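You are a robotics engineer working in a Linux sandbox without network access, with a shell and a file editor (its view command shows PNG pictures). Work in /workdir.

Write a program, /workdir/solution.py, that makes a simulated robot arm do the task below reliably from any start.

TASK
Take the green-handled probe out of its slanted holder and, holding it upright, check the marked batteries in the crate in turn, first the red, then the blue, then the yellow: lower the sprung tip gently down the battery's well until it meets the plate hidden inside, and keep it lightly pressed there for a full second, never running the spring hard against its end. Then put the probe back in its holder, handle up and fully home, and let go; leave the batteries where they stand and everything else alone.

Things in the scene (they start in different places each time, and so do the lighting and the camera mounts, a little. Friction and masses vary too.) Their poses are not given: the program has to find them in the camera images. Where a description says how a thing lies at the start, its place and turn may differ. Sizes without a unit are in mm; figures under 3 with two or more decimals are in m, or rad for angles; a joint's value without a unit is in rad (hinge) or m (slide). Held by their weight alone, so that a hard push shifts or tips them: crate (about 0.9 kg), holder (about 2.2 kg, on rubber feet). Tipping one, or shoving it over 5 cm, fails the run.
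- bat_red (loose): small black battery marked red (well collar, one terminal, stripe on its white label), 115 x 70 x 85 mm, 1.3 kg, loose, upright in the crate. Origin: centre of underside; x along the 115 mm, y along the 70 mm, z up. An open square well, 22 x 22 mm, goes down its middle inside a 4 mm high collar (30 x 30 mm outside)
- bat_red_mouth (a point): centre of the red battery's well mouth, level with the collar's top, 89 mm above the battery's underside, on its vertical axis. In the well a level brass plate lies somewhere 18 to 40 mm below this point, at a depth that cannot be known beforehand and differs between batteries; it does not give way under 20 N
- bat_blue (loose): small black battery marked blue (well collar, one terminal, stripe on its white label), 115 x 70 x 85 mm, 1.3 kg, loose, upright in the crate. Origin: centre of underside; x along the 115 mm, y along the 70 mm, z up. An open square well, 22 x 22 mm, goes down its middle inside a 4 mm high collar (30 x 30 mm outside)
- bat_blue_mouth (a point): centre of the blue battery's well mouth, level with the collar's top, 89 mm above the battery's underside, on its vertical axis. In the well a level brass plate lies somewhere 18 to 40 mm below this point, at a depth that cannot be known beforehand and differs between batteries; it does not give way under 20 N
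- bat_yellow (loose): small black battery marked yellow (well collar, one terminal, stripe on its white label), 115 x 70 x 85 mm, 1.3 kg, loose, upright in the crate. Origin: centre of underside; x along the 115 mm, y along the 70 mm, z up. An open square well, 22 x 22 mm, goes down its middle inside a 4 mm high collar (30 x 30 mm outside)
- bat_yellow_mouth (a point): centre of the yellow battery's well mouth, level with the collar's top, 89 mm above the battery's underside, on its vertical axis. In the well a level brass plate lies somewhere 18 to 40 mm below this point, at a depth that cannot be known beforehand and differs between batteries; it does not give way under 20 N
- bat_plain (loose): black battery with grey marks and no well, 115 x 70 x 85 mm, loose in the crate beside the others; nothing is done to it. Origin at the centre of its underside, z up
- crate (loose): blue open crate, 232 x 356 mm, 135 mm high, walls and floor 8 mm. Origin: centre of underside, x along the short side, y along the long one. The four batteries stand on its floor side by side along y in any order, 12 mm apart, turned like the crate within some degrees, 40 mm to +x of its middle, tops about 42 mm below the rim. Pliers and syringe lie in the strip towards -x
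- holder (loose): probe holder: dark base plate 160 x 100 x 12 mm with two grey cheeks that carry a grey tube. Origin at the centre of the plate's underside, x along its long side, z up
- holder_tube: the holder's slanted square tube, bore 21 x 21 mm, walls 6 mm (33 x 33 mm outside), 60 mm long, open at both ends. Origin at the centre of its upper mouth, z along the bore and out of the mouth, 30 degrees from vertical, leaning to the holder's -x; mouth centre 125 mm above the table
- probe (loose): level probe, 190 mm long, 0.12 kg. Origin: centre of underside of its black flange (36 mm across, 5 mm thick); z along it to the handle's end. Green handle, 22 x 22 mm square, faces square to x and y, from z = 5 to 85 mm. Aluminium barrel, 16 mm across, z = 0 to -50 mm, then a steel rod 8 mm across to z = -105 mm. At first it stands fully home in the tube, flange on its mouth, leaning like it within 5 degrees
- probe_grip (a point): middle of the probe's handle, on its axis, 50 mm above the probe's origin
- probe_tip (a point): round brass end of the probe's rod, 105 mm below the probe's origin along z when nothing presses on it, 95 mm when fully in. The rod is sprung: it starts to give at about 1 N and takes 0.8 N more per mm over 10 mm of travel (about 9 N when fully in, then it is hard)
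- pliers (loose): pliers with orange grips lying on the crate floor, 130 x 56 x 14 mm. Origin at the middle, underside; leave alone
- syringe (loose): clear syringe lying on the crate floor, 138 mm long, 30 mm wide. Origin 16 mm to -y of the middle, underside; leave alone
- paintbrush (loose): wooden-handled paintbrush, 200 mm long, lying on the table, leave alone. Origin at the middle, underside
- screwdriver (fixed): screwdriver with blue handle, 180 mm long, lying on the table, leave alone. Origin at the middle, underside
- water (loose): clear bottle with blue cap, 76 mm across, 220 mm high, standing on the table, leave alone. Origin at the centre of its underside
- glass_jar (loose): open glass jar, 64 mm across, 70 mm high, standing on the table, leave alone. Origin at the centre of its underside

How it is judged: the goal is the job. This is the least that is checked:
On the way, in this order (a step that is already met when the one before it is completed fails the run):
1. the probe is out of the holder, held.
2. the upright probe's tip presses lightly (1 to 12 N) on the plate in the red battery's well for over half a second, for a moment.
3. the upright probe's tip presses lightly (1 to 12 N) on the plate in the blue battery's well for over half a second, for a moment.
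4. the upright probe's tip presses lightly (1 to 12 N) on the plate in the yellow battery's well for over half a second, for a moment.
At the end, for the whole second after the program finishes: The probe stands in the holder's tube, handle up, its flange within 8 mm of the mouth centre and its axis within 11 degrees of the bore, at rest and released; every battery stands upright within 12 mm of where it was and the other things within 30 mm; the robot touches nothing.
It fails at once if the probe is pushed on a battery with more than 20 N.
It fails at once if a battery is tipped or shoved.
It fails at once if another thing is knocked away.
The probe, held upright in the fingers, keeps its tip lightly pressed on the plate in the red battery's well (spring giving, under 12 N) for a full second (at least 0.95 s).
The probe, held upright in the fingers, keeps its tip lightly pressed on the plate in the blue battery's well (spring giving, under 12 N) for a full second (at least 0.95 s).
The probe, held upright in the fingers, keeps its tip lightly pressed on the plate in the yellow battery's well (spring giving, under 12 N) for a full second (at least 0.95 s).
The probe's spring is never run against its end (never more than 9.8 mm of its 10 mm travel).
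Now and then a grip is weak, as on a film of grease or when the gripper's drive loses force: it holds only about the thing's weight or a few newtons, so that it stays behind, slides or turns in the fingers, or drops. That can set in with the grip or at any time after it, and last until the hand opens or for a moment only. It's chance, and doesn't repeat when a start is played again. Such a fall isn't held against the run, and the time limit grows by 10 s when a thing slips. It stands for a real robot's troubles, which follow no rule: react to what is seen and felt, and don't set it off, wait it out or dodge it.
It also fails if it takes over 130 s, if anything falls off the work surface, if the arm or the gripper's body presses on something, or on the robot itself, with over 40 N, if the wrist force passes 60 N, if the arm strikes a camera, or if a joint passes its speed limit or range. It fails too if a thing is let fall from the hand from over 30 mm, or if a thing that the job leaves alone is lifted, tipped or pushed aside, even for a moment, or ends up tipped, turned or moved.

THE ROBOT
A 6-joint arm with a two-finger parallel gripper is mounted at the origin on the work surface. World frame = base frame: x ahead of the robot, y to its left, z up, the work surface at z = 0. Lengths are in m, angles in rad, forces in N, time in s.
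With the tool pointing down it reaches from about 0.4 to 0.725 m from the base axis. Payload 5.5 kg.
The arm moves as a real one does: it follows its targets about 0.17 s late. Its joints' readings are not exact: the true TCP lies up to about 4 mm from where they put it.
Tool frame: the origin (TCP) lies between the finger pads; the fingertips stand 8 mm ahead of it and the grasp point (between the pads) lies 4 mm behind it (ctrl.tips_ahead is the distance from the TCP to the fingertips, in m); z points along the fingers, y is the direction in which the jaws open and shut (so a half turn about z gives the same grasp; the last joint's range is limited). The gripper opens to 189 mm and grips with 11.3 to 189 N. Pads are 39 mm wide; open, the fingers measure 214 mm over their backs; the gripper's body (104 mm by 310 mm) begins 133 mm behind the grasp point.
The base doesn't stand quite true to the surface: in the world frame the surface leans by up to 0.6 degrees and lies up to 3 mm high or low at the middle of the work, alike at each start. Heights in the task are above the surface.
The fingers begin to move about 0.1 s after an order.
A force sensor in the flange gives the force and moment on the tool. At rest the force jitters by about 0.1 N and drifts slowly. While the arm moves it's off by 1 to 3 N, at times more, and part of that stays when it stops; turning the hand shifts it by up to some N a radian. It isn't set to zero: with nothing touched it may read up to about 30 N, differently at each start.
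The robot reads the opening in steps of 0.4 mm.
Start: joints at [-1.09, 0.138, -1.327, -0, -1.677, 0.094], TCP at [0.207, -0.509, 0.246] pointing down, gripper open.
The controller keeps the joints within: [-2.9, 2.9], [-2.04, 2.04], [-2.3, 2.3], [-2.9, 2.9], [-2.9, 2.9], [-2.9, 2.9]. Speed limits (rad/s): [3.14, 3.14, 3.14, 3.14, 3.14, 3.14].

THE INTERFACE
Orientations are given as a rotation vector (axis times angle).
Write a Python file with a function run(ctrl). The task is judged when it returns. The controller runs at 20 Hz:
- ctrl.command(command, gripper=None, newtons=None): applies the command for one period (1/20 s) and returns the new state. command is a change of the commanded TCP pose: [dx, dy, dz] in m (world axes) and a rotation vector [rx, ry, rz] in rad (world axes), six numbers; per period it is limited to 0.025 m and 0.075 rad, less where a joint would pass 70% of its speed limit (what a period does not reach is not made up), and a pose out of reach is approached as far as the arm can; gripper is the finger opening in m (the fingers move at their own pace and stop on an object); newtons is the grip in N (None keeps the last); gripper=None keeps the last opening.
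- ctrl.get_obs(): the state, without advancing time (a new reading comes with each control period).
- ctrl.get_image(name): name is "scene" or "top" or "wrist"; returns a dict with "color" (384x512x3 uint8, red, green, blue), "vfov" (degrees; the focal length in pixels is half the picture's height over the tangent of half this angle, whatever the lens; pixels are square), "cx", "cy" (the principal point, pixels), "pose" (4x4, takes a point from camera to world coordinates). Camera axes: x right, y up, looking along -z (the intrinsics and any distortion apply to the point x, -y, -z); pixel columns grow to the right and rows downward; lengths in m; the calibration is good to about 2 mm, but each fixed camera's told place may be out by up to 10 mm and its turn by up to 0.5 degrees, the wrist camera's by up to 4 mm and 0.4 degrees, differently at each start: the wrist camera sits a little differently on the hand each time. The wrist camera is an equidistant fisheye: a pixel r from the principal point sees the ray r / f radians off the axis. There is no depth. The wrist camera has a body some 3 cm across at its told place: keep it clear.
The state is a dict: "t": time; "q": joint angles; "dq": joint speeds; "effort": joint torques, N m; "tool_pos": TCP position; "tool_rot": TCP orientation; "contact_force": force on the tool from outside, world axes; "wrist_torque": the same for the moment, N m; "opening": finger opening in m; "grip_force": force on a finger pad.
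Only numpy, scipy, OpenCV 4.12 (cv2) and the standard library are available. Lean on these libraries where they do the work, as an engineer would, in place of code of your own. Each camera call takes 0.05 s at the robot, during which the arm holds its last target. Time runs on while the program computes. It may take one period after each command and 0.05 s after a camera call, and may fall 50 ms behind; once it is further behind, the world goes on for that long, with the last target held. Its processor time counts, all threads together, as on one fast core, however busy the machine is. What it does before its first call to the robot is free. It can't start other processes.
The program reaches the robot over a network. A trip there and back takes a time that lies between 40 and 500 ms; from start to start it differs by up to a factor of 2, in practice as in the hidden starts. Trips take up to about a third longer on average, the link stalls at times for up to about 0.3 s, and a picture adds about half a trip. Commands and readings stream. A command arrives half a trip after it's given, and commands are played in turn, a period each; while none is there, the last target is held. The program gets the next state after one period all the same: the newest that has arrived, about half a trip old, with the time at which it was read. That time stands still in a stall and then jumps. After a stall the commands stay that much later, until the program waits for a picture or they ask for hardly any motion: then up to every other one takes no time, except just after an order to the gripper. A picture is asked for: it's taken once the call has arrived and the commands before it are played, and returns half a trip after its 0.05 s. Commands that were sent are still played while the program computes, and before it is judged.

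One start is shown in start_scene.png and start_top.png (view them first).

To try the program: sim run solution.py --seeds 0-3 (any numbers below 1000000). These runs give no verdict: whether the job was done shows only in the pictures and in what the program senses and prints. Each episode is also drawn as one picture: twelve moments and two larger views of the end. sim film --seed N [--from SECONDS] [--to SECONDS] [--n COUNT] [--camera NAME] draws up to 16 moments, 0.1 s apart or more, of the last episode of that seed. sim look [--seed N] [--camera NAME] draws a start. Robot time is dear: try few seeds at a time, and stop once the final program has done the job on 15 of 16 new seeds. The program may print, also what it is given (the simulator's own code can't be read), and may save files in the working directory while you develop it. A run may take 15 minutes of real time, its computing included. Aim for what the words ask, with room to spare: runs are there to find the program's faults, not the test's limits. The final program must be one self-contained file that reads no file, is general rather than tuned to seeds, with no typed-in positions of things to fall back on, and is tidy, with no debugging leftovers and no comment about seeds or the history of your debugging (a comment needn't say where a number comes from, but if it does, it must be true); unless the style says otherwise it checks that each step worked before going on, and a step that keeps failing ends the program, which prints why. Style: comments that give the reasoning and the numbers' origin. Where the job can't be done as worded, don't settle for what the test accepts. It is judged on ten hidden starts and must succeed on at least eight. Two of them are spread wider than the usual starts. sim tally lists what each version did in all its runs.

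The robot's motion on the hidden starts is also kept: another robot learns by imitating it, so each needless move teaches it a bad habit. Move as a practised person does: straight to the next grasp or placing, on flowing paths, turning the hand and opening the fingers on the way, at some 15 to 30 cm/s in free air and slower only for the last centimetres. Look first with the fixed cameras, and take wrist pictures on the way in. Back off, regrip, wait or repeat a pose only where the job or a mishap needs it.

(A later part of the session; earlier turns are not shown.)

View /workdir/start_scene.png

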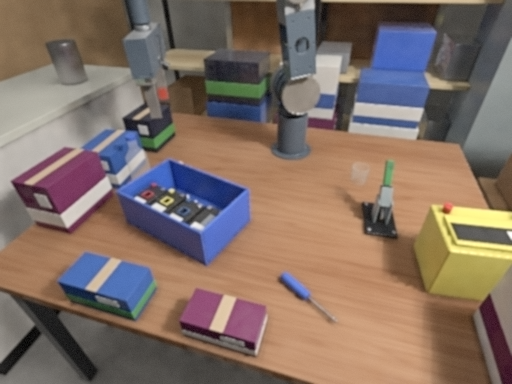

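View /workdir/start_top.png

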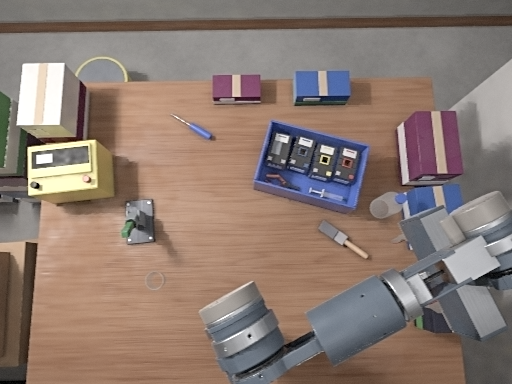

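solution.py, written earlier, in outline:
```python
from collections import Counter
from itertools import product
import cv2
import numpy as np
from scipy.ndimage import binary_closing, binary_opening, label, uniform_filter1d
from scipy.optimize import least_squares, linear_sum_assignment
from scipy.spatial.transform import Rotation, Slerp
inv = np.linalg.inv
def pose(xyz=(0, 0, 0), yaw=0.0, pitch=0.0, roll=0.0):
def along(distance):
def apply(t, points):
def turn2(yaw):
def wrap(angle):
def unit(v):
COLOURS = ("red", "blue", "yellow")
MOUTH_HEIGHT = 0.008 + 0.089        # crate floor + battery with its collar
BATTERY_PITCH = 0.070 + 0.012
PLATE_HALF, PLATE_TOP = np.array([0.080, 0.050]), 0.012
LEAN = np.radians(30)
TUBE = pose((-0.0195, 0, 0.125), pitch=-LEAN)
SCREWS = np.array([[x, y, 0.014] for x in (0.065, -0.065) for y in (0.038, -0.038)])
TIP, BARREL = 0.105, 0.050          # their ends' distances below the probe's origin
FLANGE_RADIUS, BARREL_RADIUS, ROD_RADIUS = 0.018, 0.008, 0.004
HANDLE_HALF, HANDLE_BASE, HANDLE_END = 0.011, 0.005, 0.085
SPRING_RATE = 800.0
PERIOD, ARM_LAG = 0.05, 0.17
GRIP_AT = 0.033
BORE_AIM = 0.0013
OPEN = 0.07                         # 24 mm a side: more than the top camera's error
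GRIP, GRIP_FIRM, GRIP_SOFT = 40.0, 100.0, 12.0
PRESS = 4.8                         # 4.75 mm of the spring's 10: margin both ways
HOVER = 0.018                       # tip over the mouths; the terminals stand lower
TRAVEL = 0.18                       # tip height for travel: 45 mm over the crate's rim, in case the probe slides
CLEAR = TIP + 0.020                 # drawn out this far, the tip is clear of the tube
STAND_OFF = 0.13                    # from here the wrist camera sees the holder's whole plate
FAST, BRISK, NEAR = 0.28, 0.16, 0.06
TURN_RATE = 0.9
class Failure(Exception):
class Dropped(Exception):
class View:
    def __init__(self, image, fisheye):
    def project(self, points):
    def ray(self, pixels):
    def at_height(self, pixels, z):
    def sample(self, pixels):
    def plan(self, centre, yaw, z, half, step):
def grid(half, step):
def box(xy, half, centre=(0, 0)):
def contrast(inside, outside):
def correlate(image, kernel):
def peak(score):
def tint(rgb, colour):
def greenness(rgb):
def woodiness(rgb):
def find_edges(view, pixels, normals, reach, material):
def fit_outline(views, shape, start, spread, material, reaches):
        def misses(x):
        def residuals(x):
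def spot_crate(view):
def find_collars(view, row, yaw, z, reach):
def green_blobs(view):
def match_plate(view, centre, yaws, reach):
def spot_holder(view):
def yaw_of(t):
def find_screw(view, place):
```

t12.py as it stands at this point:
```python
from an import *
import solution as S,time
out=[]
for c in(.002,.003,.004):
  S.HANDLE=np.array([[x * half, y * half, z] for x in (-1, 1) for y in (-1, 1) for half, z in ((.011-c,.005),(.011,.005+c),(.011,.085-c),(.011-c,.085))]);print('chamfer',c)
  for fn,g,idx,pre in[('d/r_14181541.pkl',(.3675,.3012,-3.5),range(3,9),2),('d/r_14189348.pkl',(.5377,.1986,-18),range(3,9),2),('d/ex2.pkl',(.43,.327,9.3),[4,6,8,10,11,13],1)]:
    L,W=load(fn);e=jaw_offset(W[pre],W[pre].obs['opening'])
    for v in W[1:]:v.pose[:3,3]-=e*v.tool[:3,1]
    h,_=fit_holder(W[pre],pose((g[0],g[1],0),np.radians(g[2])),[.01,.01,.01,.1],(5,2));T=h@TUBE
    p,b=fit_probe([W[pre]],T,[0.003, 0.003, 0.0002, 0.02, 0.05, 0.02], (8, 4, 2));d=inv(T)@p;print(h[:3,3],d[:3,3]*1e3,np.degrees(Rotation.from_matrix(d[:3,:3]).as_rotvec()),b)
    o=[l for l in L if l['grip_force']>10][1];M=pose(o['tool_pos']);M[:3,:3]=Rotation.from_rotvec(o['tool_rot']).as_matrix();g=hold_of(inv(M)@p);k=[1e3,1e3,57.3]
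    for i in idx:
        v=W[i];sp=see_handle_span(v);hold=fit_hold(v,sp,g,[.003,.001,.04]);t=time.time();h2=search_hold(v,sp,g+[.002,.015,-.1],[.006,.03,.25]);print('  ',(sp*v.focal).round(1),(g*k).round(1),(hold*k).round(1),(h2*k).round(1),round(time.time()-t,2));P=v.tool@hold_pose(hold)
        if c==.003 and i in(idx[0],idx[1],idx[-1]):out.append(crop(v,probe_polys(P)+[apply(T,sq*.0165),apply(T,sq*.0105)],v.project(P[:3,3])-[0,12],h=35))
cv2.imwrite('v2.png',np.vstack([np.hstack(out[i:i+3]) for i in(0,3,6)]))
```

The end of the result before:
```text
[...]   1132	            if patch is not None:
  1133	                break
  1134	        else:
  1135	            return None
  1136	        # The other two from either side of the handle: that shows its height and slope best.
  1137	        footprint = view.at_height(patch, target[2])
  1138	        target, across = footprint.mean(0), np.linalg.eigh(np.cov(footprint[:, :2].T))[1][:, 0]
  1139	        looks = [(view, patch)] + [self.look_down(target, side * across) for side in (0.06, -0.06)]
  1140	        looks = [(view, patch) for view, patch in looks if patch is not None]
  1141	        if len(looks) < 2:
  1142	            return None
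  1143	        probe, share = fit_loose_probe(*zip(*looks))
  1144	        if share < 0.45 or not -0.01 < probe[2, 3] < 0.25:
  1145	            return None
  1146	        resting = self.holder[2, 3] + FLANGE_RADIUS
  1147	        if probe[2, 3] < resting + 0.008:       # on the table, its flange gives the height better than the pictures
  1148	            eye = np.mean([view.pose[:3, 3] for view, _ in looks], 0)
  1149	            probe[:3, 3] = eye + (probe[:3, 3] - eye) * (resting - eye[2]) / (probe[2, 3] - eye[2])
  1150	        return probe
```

```bash
cd /workdir && python3 -c "import solution" && wc -l solution.py && sed -n 1,420p solution.py
```

```bash
cd /workdir && sed -n 420,860p solution.py
```

```bash
cd /workdir && sed -n 860,1300p solution.py
```

```text
1271 solution.py
"""Check three batteries with the sprung probe and put the probe back.

The top camera says roughly where things are (it may be 20 mm out). Whatever
needs millimetres is measured with the wrist camera alone: the holder, the
probe's place in the fingers and the wells. That camera's own mounting error
is then common to the tip and its target, and cancels.

Poses are 4x4 matrices; units are m, rad, N and s.
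"""
from collections import Counter
from itertools import product

import cv2
import numpy as np
from scipy.ndimage import binary_closing, binary_opening, label, uniform_filter1d
from scipy.optimize import least_squares, linear_sum_assignment
from scipy.spatial.transform import Rotation, Slerp

inv = np.linalg.inv


def pose(xyz=(0, 0, 0), yaw=0.0, pitch=0.0, roll=0.0):
    t = np.eye(4)
    t[:3, :3] = Rotation.from_euler("ZYX", [yaw, pitch, roll]).as_matrix()
    t[:3, 3] = xyz
    return t


def along(distance):
    """A shift along a frame's z axis."""
    return pose((0, 0, distance))


def apply(t, points):
    return np.asarray(points) @ t[:3, :3].T + t[:3, 3]


def turn2(yaw):
    return np.array([[np.cos(yaw), -np.sin(yaw)], [np.sin(yaw), np.cos(yaw)]])


def wrap(angle):
    return (angle + np.pi) % (2 * np.pi) - np.pi


def unit(v):
    return v / np.linalg.norm(v, axis=-1, keepdims=True)


# Sizes from the task's description, unless a comment says otherwise.
COLOURS = ("red", "blue", "yellow")
MOUTH_HEIGHT = 0.008 + 0.089        # crate floor + battery with its collar
BATTERY_PITCH = 0.070 + 0.012
PLATE_HALF, PLATE_TOP = np.array([0.080, 0.050]), 0.012
LEAN = np.radians(30)
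# The mouth's offset and the screw heads on the plate were measured in wrist pictures.
TUBE = pose((-0.0195, 0, 0.125), pitch=-LEAN)
SCREWS = np.array([[x, y, 0.014] for x in (0.065, -0.065) for y in (0.038, -0.038)])
TIP, BARREL = 0.105, 0.050          # their ends' distances below the probe's origin
FLANGE_RADIUS, BARREL_RADIUS, ROD_RADIUS = 0.018, 0.008, 0.004
HANDLE_HALF, HANDLE_BASE, HANDLE_END = 0.011, 0.005, 0.085
SPRING_RATE = 800.0
PERIOD, ARM_LAG = 0.05, 0.17

# The TCP's place on the handle: the fingertips stay 20 mm clear of the flange,
# and a probe that slips has 60 mm to slide before it leaves the pads.
GRIP_AT = 0.033
# Led in on the axis as seen, the barrel runs close to the bore's lower wall;
# this much higher it has about equal room above and below.
BORE_AIM = 0.0013
OPEN = 0.07                         # 24 mm a side: more than the top camera's error
GRIP, GRIP_FIRM, GRIP_SOFT = 40.0, 100.0, 12.0
PRESS = 4.8                         # 4.75 mm of the spring's 10: margin both ways
HOVER = 0.018                       # tip over the mouths; the terminals stand lower
TRAVEL = 0.18                       # tip height for travel: 45 mm over the crate's rim, in case the probe slides
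CLEAR = TIP + 0.020                 # drawn out this far, the tip is clear of the tube
STAND_OFF = 0.13                    # from here the wrist camera sees the holder's whole plate
FAST, BRISK, NEAR = 0.28, 0.16, 0.06
TURN_RATE = 0.9


class Failure(Exception):
    """A step that cannot be completed."""


class Dropped(Exception):
    """The fingers have closed on nothing."""


# ------------------------------------------------------------------ pictures

class View:
    """A picture with its camera model."""

    def __init__(self, image, fisheye):
        self.rgb = image["color"].astype(np.float32)
        self.pose = np.array(image["pose"])
        self.focal = 0.5 * len(self.rgb) / np.tan(np.radians(image["vfov"]) / 2)
        self.centre = np.array([image["cx"], image["cy"]])
        self.fisheye = fisheye
        self.tool = None            # for the wrist camera: the tool's pose at that moment

    def project(self, points):
        c = (points - self.pose[:3, 3]) @ (self.pose[:3, :3] * [1, -1, -1])
        side = np.hypot(c[..., 0], c[..., 1]) + 1e-12
        radius = np.arctan2(side, c[..., 2]) if self.fisheye else side / c[..., 2]
        return self.centre + self.focal * c[..., :2] * (radius / side)[..., None]

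    def ray(self, pixels):
        x = (np.asarray(pixels) - self.centre) / self.focal
        radius = np.linalg.norm(x, axis=-1, keepdims=True) + 1e-12
        angle = radius if self.fisheye else np.arctan(radius)
        local = np.concatenate([x / radius * np.sin(angle), np.cos(angle)], -1)
        return local @ (self.pose[:3, :3] * [1, -1, -1]).T

    def at_height(self, pixels, z):
        ray = self.ray(pixels)
        return self.pose[:3, 3] + ray * (z - self.pose[2, 3]) / ray[..., 2:]

    def sample(self, pixels):
        return cv2.remap(self.rgb, pixels.astype(np.float32), None, cv2.INTER_LINEAR)

    def plan(self, centre, yaw, z, half, step):
        """The level plane at height z redrawn to scale, and each cell's world x, y."""
        xy = grid(half, step) @ turn2(yaw).T + centre[:2]
        return self.sample(self.project(np.dstack([xy, np.full(xy.shape[:2], z)]))), xy


def grid(half, step):
    n = np.round(np.broadcast_to(half, 2) / step).astype(int)
    return np.dstack(np.mgrid[-n[0]:n[0] + 1, -n[1]:n[1] + 1]) * step


def box(xy, half, centre=(0, 0)):
    hx, hy = np.broadcast_to(half, 2)
    return (np.abs(xy[..., 0] - centre[0]) <= hx) & (np.abs(xy[..., 1] - centre[1]) <= hy)


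def contrast(inside, outside):
    """A kernel that gives the mean over one mask less the mean over another."""
    return (inside / inside.sum() - outside / outside.sum()).astype(np.float32)


def correlate(image, kernel):
    return cv2.filter2D(image.astype(np.float32), -1, kernel, borderType=cv2.BORDER_REPLICATE)


def peak(score):
    return np.unravel_index(score.argmax(), score.shape)


def tint(rgb, colour):
    """How strongly pixels show a colour, as a share of their brightness, so
    that shade matters little. Grey gives 0; the 20 damps noise in the dark."""
    r, g, b = np.moveaxis(rgb, -1, 0)
    if colour == "red":
        excess = r - np.maximum(g, b) - np.abs(g - b)
    elif colour == "yellow":
        excess = np.minimum(r, g) - b - np.abs(r - g)
    elif colour == "green":
        excess = g - (r + b) / 2 - np.maximum(r - g, 0) - np.maximum(b - g, 0)
    else:
        excess = b - r
    return excess / (np.maximum(np.maximum(r, g), b) + 20)


def greenness(rgb):
    """Weighted by brightness, since the black flange mirrors the handle dimly."""
    return np.maximum(tint(rgb, "green"), 0) * (rgb.max(-1) + 20) / 120


def woodiness(rgb):
    return np.clip(-tint(rgb, "blue"), 0, 0.4)


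def find_edges(view, pixels, normals, reach, material):
    """Along each outward normal, the offset (px) at which `material` ends, and
    whether it does. The cameras blur colour more than brightness, so colour
    picks out the edge and the sharpest change near it gives its place."""
    s = np.arange(-reach - 2, reach + 2.01, 0.25)
    rgb = view.sample(pixels[:, None] + normals[:, None] * s[:, None])
    amount = material(rgb)
    step = np.maximum(amount[:, :-16] - amount[:, 16:], 0)              # over 4 px
    sharp = np.linalg.norm(rgb[:, 10:-6] - rgb[:, 6:-10], axis=-1)      # over 1 px
    s, response = s[8:-8], step * sharp
    best = response.argmax(1)
    top = np.maximum(response - 0.4 * response.max(1)[:, None], 1e-9) * (np.abs(s - s[best, None]) < 1.6)
    return top @ s / top.sum(1), step[np.arange(len(best)), best] > 0.06


def fit_outline(views, shape, start, spread, material, reaches):
    """Fit the parameters of a convex body to its outline in the pictures.

    shape(x) gives its corners in the world; `spread` is how far each parameter
    may be expected to lie from `start`. Returns the parameters and the share of
    the outline that found an edge within 1.5 px."""
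    share = np.linspace(0.15, 0.85, 14)[:, None]
    x = start = np.array(start, float)
    for reach in reaches:
        marks = []
        for view in views:
            corners = view.project(shape(x))
            hull = cv2.convexHull(corners.astype(np.float32), returnPoints=False)[:, 0]
            weights, normals = [], []
            for a, b in zip(hull, np.roll(hull, -1)):
                side = corners[b] - corners[a]
                if np.linalg.norm(side) > 5:
                    weights.append(np.eye(len(corners))[a] * (1 - share) + np.eye(len(corners))[b] * share)
                    normals.append(np.tile(unit(side)[::-1] * [1, -1], (len(share), 1)))
            weights, normals = np.vstack(weights), np.vstack(normals)
            pixels = view.project(weights @ shape(x))
            offsets, seen = find_edges(view, pixels, normals, reach, material)
            marks.append((view, weights, normals, (pixels * normals).sum(1) + offsets, seen))

        def misses(x):
            corners = shape(x)
            return np.concatenate([np.where(seen, (view.project(w @ corners) * n).sum(1) - edge, 0)
                                   for view, w, n, edge, seen in marks])

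        def residuals(x):
            # Cauchy loss on the edges only: hidden stretches must not pull the fit.
            miss, scale = misses(x), max(0.6, reach / 4)
            return np.r_[np.sign(miss) * scale * np.sqrt(np.log1p((miss / scale) ** 2)), (x - start) / spread]

        x = least_squares(residuals, x, x_scale=spread, max_nfev=12, ftol=1e-3).x
    seen = np.concatenate([mark[-1] for mark in marks])
    return x, np.mean(seen & (np.abs(misses(x)) < 1.5))


def spot_crate(view):
    """Middle and yaw of the row of batteries: a block that is not blue, set
    40 mm off centre in a crate that is."""
    step = 0.007
    rgb, xy = view.plan(np.array([0.5, 0.0]), 0, MOUTH_HEIGHT, (0.42, 0.7), step)
    blue, cells = tint(rgb, "blue") > 0.22, grid(0.24, step)
    best = (0, 0, 0)
    for yaw in np.radians(np.arange(-180, 180, 5)):
        p = cells @ turn2(yaw)
        crate = box(p, (0.116, 0.178), (-0.04, 0)) & ~box(p, (0.06, 0.16))
        score = correlate(blue, contrast(crate, box(p, (0.052, 0.155))))
        best = max(best, (score.max(), yaw, tuple(xy[peak(score)])))
    if best[0] < 0.4:
        raise Failure("the top camera shows no crate with batteries")
    return np.array(best[2]), best[1]


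def find_collars(view, row, yaw, z, reach):
    """For each colour, its collar's centre and how clearly it showed; and the row's middle.
    A collar is scored by its weakest side, so the blue gaps between batteries
    cannot pass for one; each colour gets a different one of the four places."""
    rgb, xy = view.plan(row, yaw, z, (0.022 + reach, 0.145 + reach), 0.001)
    p = grid(0.021, 0.001)
    side = contrast(box(p, (0.0021, 0.0101), (0.013, 0)),
                    box(p, (0.0011, 0.0081), (0.019, 0)) | box(p, (0.0011, 0.0081), (0.007, 0)))
    local = (xy - row) @ turn2(yaw)
    slots = [box(local, reach, (0, BATTERY_PITCH * (j - 1.5))) for j in range(4)]
    scores, places = np.zeros((3, 4)), np.zeros((3, 4, 2))
    for i, colour in enumerate(COLOURS):
        shade = np.maximum(tint(rgb, colour), 0) * rgb.max(-1) / rgb.mean()     # the dark brass is yellow too
        sides = np.array([correlate(shade, np.rot90(side, k).copy()) for k in range(4)])
        response = (sides.mean(0) + sides.min(0)) / 2
        for j, slot in enumerate(slots):
            score = np.where(slot, response, -1)
            scores[i, j] = score.max()
            top = np.maximum(score - 0.8 * score.max(), 0) + 1e-12
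            places[i, j] = np.tensordot(top, xy) / top.sum()
    which, where = linear_sum_assignment(scores, maximize=True)
    middle = np.median(places[which, where] - np.outer(BATTERY_PITCH * (where - 1.5), turn2(yaw)[:, 1]), 0)
    return {COLOURS[i]: (np.r_[places[i, j], z], scores[i, j]) for i, j in zip(which, where)}, middle


def green_blobs(view):
    """Masks of the green patches that have about the handle's size."""
    count, labels, stats, _ = cv2.connectedComponentsWithStats((tint(view.rgb, "green") > 0.12).astype(np.uint8))
    blobs = []
    for i in np.flatnonzero(stats[1:count, cv2.CC_STAT_AREA] > 15) + 1:
        pixels = np.argwhere(labels == i)[:, ::-1]
        place = view.at_height(pixels.mean(0), 0.1)
        scale = np.linalg.norm(place - view.pose[:3, 3]) / view.focal
        # Seen end-on the handle covers 5 cm2, side-on up to 25.
        if 2e-4 < len(pixels) * scale ** 2 < 45e-4 and 0.2 < np.hypot(*place[:2]) < 0.9:
            blobs.append(pixels)
    return blobs


def match_plate(view, centre, yaws, reach):
    """Best (score, pose) for the holder's plate, a grey oblong on wood.
    centre(yaw) is where to look for it."""
    step = 0.003
    rgb, xy = view.plan(np.mean([centre(yaw) for yaw in yaws], 0), 0, PLATE_TOP, 0.17, step)
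    wood, cells = woodiness(rgb) / 0.4, grid(0.111, step)
    best = (-1, 0, (0, 0))
    for yaw in yaws:
        p = cells @ turn2(yaw)
        plate = box(p, PLATE_HALF)
        score = correlate(wood, contrast(box(p, PLATE_HALF + 0.012) & ~plate, plate & ~box(p, PLATE_HALF - 0.012)))
        score[~box(xy, reach, centre(yaw))] = -1
        best = max(best, (score.max(), yaw, tuple(xy[peak(score)])))
    return best[0], pose((*best[2], 0), best[1])


def spot_holder(view):
    """The holder's rough pose: a plate under a green handle, which leans to its -x."""
    middle = apply(TUBE, (0, 0, 0.05))
    best = (0.15, None)
    for pixels in green_blobs(view):
        handle = view.at_height(pixels.mean(0), middle[2])[:2]
        found = match_plate(view, lambda yaw: handle - turn2(yaw) @ middle[:2],
                            np.radians(np.arange(-180, 180, 5)), 0.018)
        best = max(best, found, key=lambda match: match[0])
    if best[1] is None:
        raise Failure("the top camera shows no probe in a holder")
    return best[1]


def yaw_of(t):
    return np.arctan2(t[1, 0], t[0, 0])


def find_screw(view, place):
    """The pixel of the light screw head (13 mm across) near `place`, or None."""
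    step = 0.0005
    rgb, xy = view.plan(place, 0, place[2], 0.014, step)
    cells = grid(0.0095, step)
    radius, quarter = np.hypot(*cells.T).T, np.arctan2(*cells.T).T // (np.pi / 2) % 4
    light = np.log(rgb.min(-1) + 20)
    quarters = np.array([correlate(light, contrast((quarter == k) & (radius < 0.0062) & (radius > 0.003),
                                                   (quarter == k) & (radius > 0.0068) & (radius < 0.0095)))
                         for k in range(4)])
    score = np.where(box(xy, 0.0045, place), quarters.mean(0), 0)
    if quarters.min(0)[peak(score)] < 0.15:         # hidden, or lost in glare
        return None
    top = np.maximum(score - 0.85 * score.max(), 0)
    return view.project(np.r_[np.tensordot(top, xy) / top.sum(), place[2]])


def fit_holder(view, guess, spread, reaches):
    """The holder's pose (x, y, z, yaw within `spread` of the guess) and the share
    of its plate's outline that was seen. The plate's size gives the height.
    Shadows bias the outline by a pixel, so the screws have the last word."""
    corners = np.array([[x, y, 1] for x in (-1, 1) for y in (-1, 1)]) * [*PLATE_HALF * 0.986, PLATE_TOP]
    start = np.r_[guess[:3, 3], yaw_of(guess)]
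    outline, share = fit_outline([view], lambda x: apply(pose(x[:3], x[3]), corners), start, spread,
                                 lambda rgb: -woodiness(rgb), reaches)
    found = [(screw, find_screw(view, apply(pose(outline[:3], outline[3]), screw))) for screw in SCREWS]
    found = [(screw, pixel) for screw, pixel in found if pixel is not None]
    trust = np.minimum(spread, [0.001, 0.001, 0.003, 0.01])
    x = least_squares(lambda x: np.concatenate([(x - outline) / trust] + [
        (view.project(apply(pose(x[:3], x[3]), screw)) - pixel) / 0.2 for screw, pixel in found]),
        outline, x_scale=trust).x
    return pose(x[:3], x[3]), share


# The handle's corners. Its ends are rounded off, modelled as a chamfer whose
# size makes the fitted tip fall on the tip seen in the pictures.
CHAMFER = 0.003
HANDLE = np.array([[x * half, y * half, z] for x in (-1, 1) for y in (-1, 1) for half, z in (
    (HANDLE_HALF - CHAMFER, HANDLE_BASE), (HANDLE_HALF, HANDLE_BASE + CHAMFER),
    (HANDLE_HALF, HANDLE_END - CHAMFER), (HANDLE_HALF - CHAMFER, HANDLE_END))])


def fit_probe(views, guess, spread, reaches):
    """The probe's pose from its handle's outline. `spread` is for shifts along
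    and turns about the guess's x, y, z."""
    def moved(x):
        return guess @ pose(x[:3], x[5], x[4], x[3])

    x, share = fit_outline(views, lambda x: apply(moved(x), HANDLE), np.zeros(6), spread, greenness, reaches)
    return moved(x), share


def shaft_evidence(view, origins, axes):
    """For many placings of the probe (origin and z axis), how well the outline
    of its flange, barrel and rod lies on edges in the picture. These parts
    mirror their surroundings, so any change of colour counts."""
    to_eye = view.pose[:3, 3] - origins
    above = (to_eye * axes).sum(1)
    aside = np.linalg.norm(to_eye - above[:, None] * axes, axis=1)
    facing = (to_eye - above[:, None] * axes) / aside[:, None]
    frames = np.stack([facing, np.cross(axes, facing), axes], 1)

    # (radius, z, angle round the axis from the camera's side, on a side line?)
    marks = [(FLANGE_RADIUS, 0, angle, False) for angle in np.linspace(-0.55, 0.55, 7)]
    marks += [(BARREL_RADIUS, -BARREL, sign * angle, False) for angle in (0.6, 0.85, 1.1) for sign in (1, -1)]
    marks += [(ROD_RADIUS, ROD_RADIUS - TIP, angle, False) for angle in np.linspace(-1.1, 1.1, 5)]
    marks += [(BARREL_RADIUS if z > -BARREL else ROD_RADIUS, z, sign * np.pi / 2, True)
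              for z in -np.arange(0.0025, 0.1, 0.005) for sign in (1, -1)]
    radius, z, angle, on_side = np.array(marks, float).T
    slant = np.arctan2(aside[:, None], above[:, None] - z)      # between the line of sight and the axis
    normals = np.stack(np.broadcast_arrays(np.cos(angle) * np.cos(slant), np.sin(angle),
                                           -np.cos(angle) * np.sin(slant)), -1)
    rim = np.c_[np.cos(angle), np.sin(angle), 0 * angle]
    ball = (z < 0.005 - TIP)[:, None]
    points = np.where(ball, normals, rim) * radius[:, None] + np.outer(z, [0, 0, 1])
    pixel = np.hypot(aside[:, None], above[:, None] - z) / view.focal
    length = np.where(on_side, 0.005 * np.sin(slant), 0.0025) / pixel
    for disc_radius, disc_z in ((FLANGE_RADIUS, 0), (BARREL_RADIUS, -BARREL)):
        share = (disc_z - points[..., 2]) / (above[:, None] - points[..., 2])
        through = np.hypot(points[..., 0] + share * (aside[:, None] - points[..., 0]), points[..., 1] * (1 - share))
        length[(share > 1e-6) & (share < 1) & (through < disc_radius + 0.001)] = 0
    inner, outer = (view.sample(view.project(origins[:, None] + (points + k * pixel[..., None] * normals) @ frames))
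                    for k in (-1.0, 1.0))
    change = np.linalg.norm(inner - outer, axis=-1) / (np.maximum(inner, outer).max(-1) + 20)
    return (length * (np.tanh(change / 0.35) - 0.3)).sum(1)     # 0.3: about what wood grain gives


def find_handle(view, near):
    """The pixels of the green patch whose line of sight passes nearest to `near`, within 0.3 m."""
    def distance(pixels):
        return np.linalg.norm(np.cross(view.ray(pixels.mean(0)), near - view.pose[:3, 3]))

    return min((pixels for pixels in green_blobs(view) if distance(pixels) < 0.3), key=distance, default=None)


def fit_loose_probe(views, patches):
    """The pose of a probe that may lie any way, from its green patch in several
    pictures, and the share of the handle's outline that bears it out."""
    rays = [view.ray(patch.mean(0)) for view, patch in zip(views, patches)]
    across = [np.eye(3) - np.outer(ray, ray) for ray in rays]
    middle = np.linalg.solve(sum(across), sum(a @ view.pose[:3, 3] for a, view in zip(across, views)))
```

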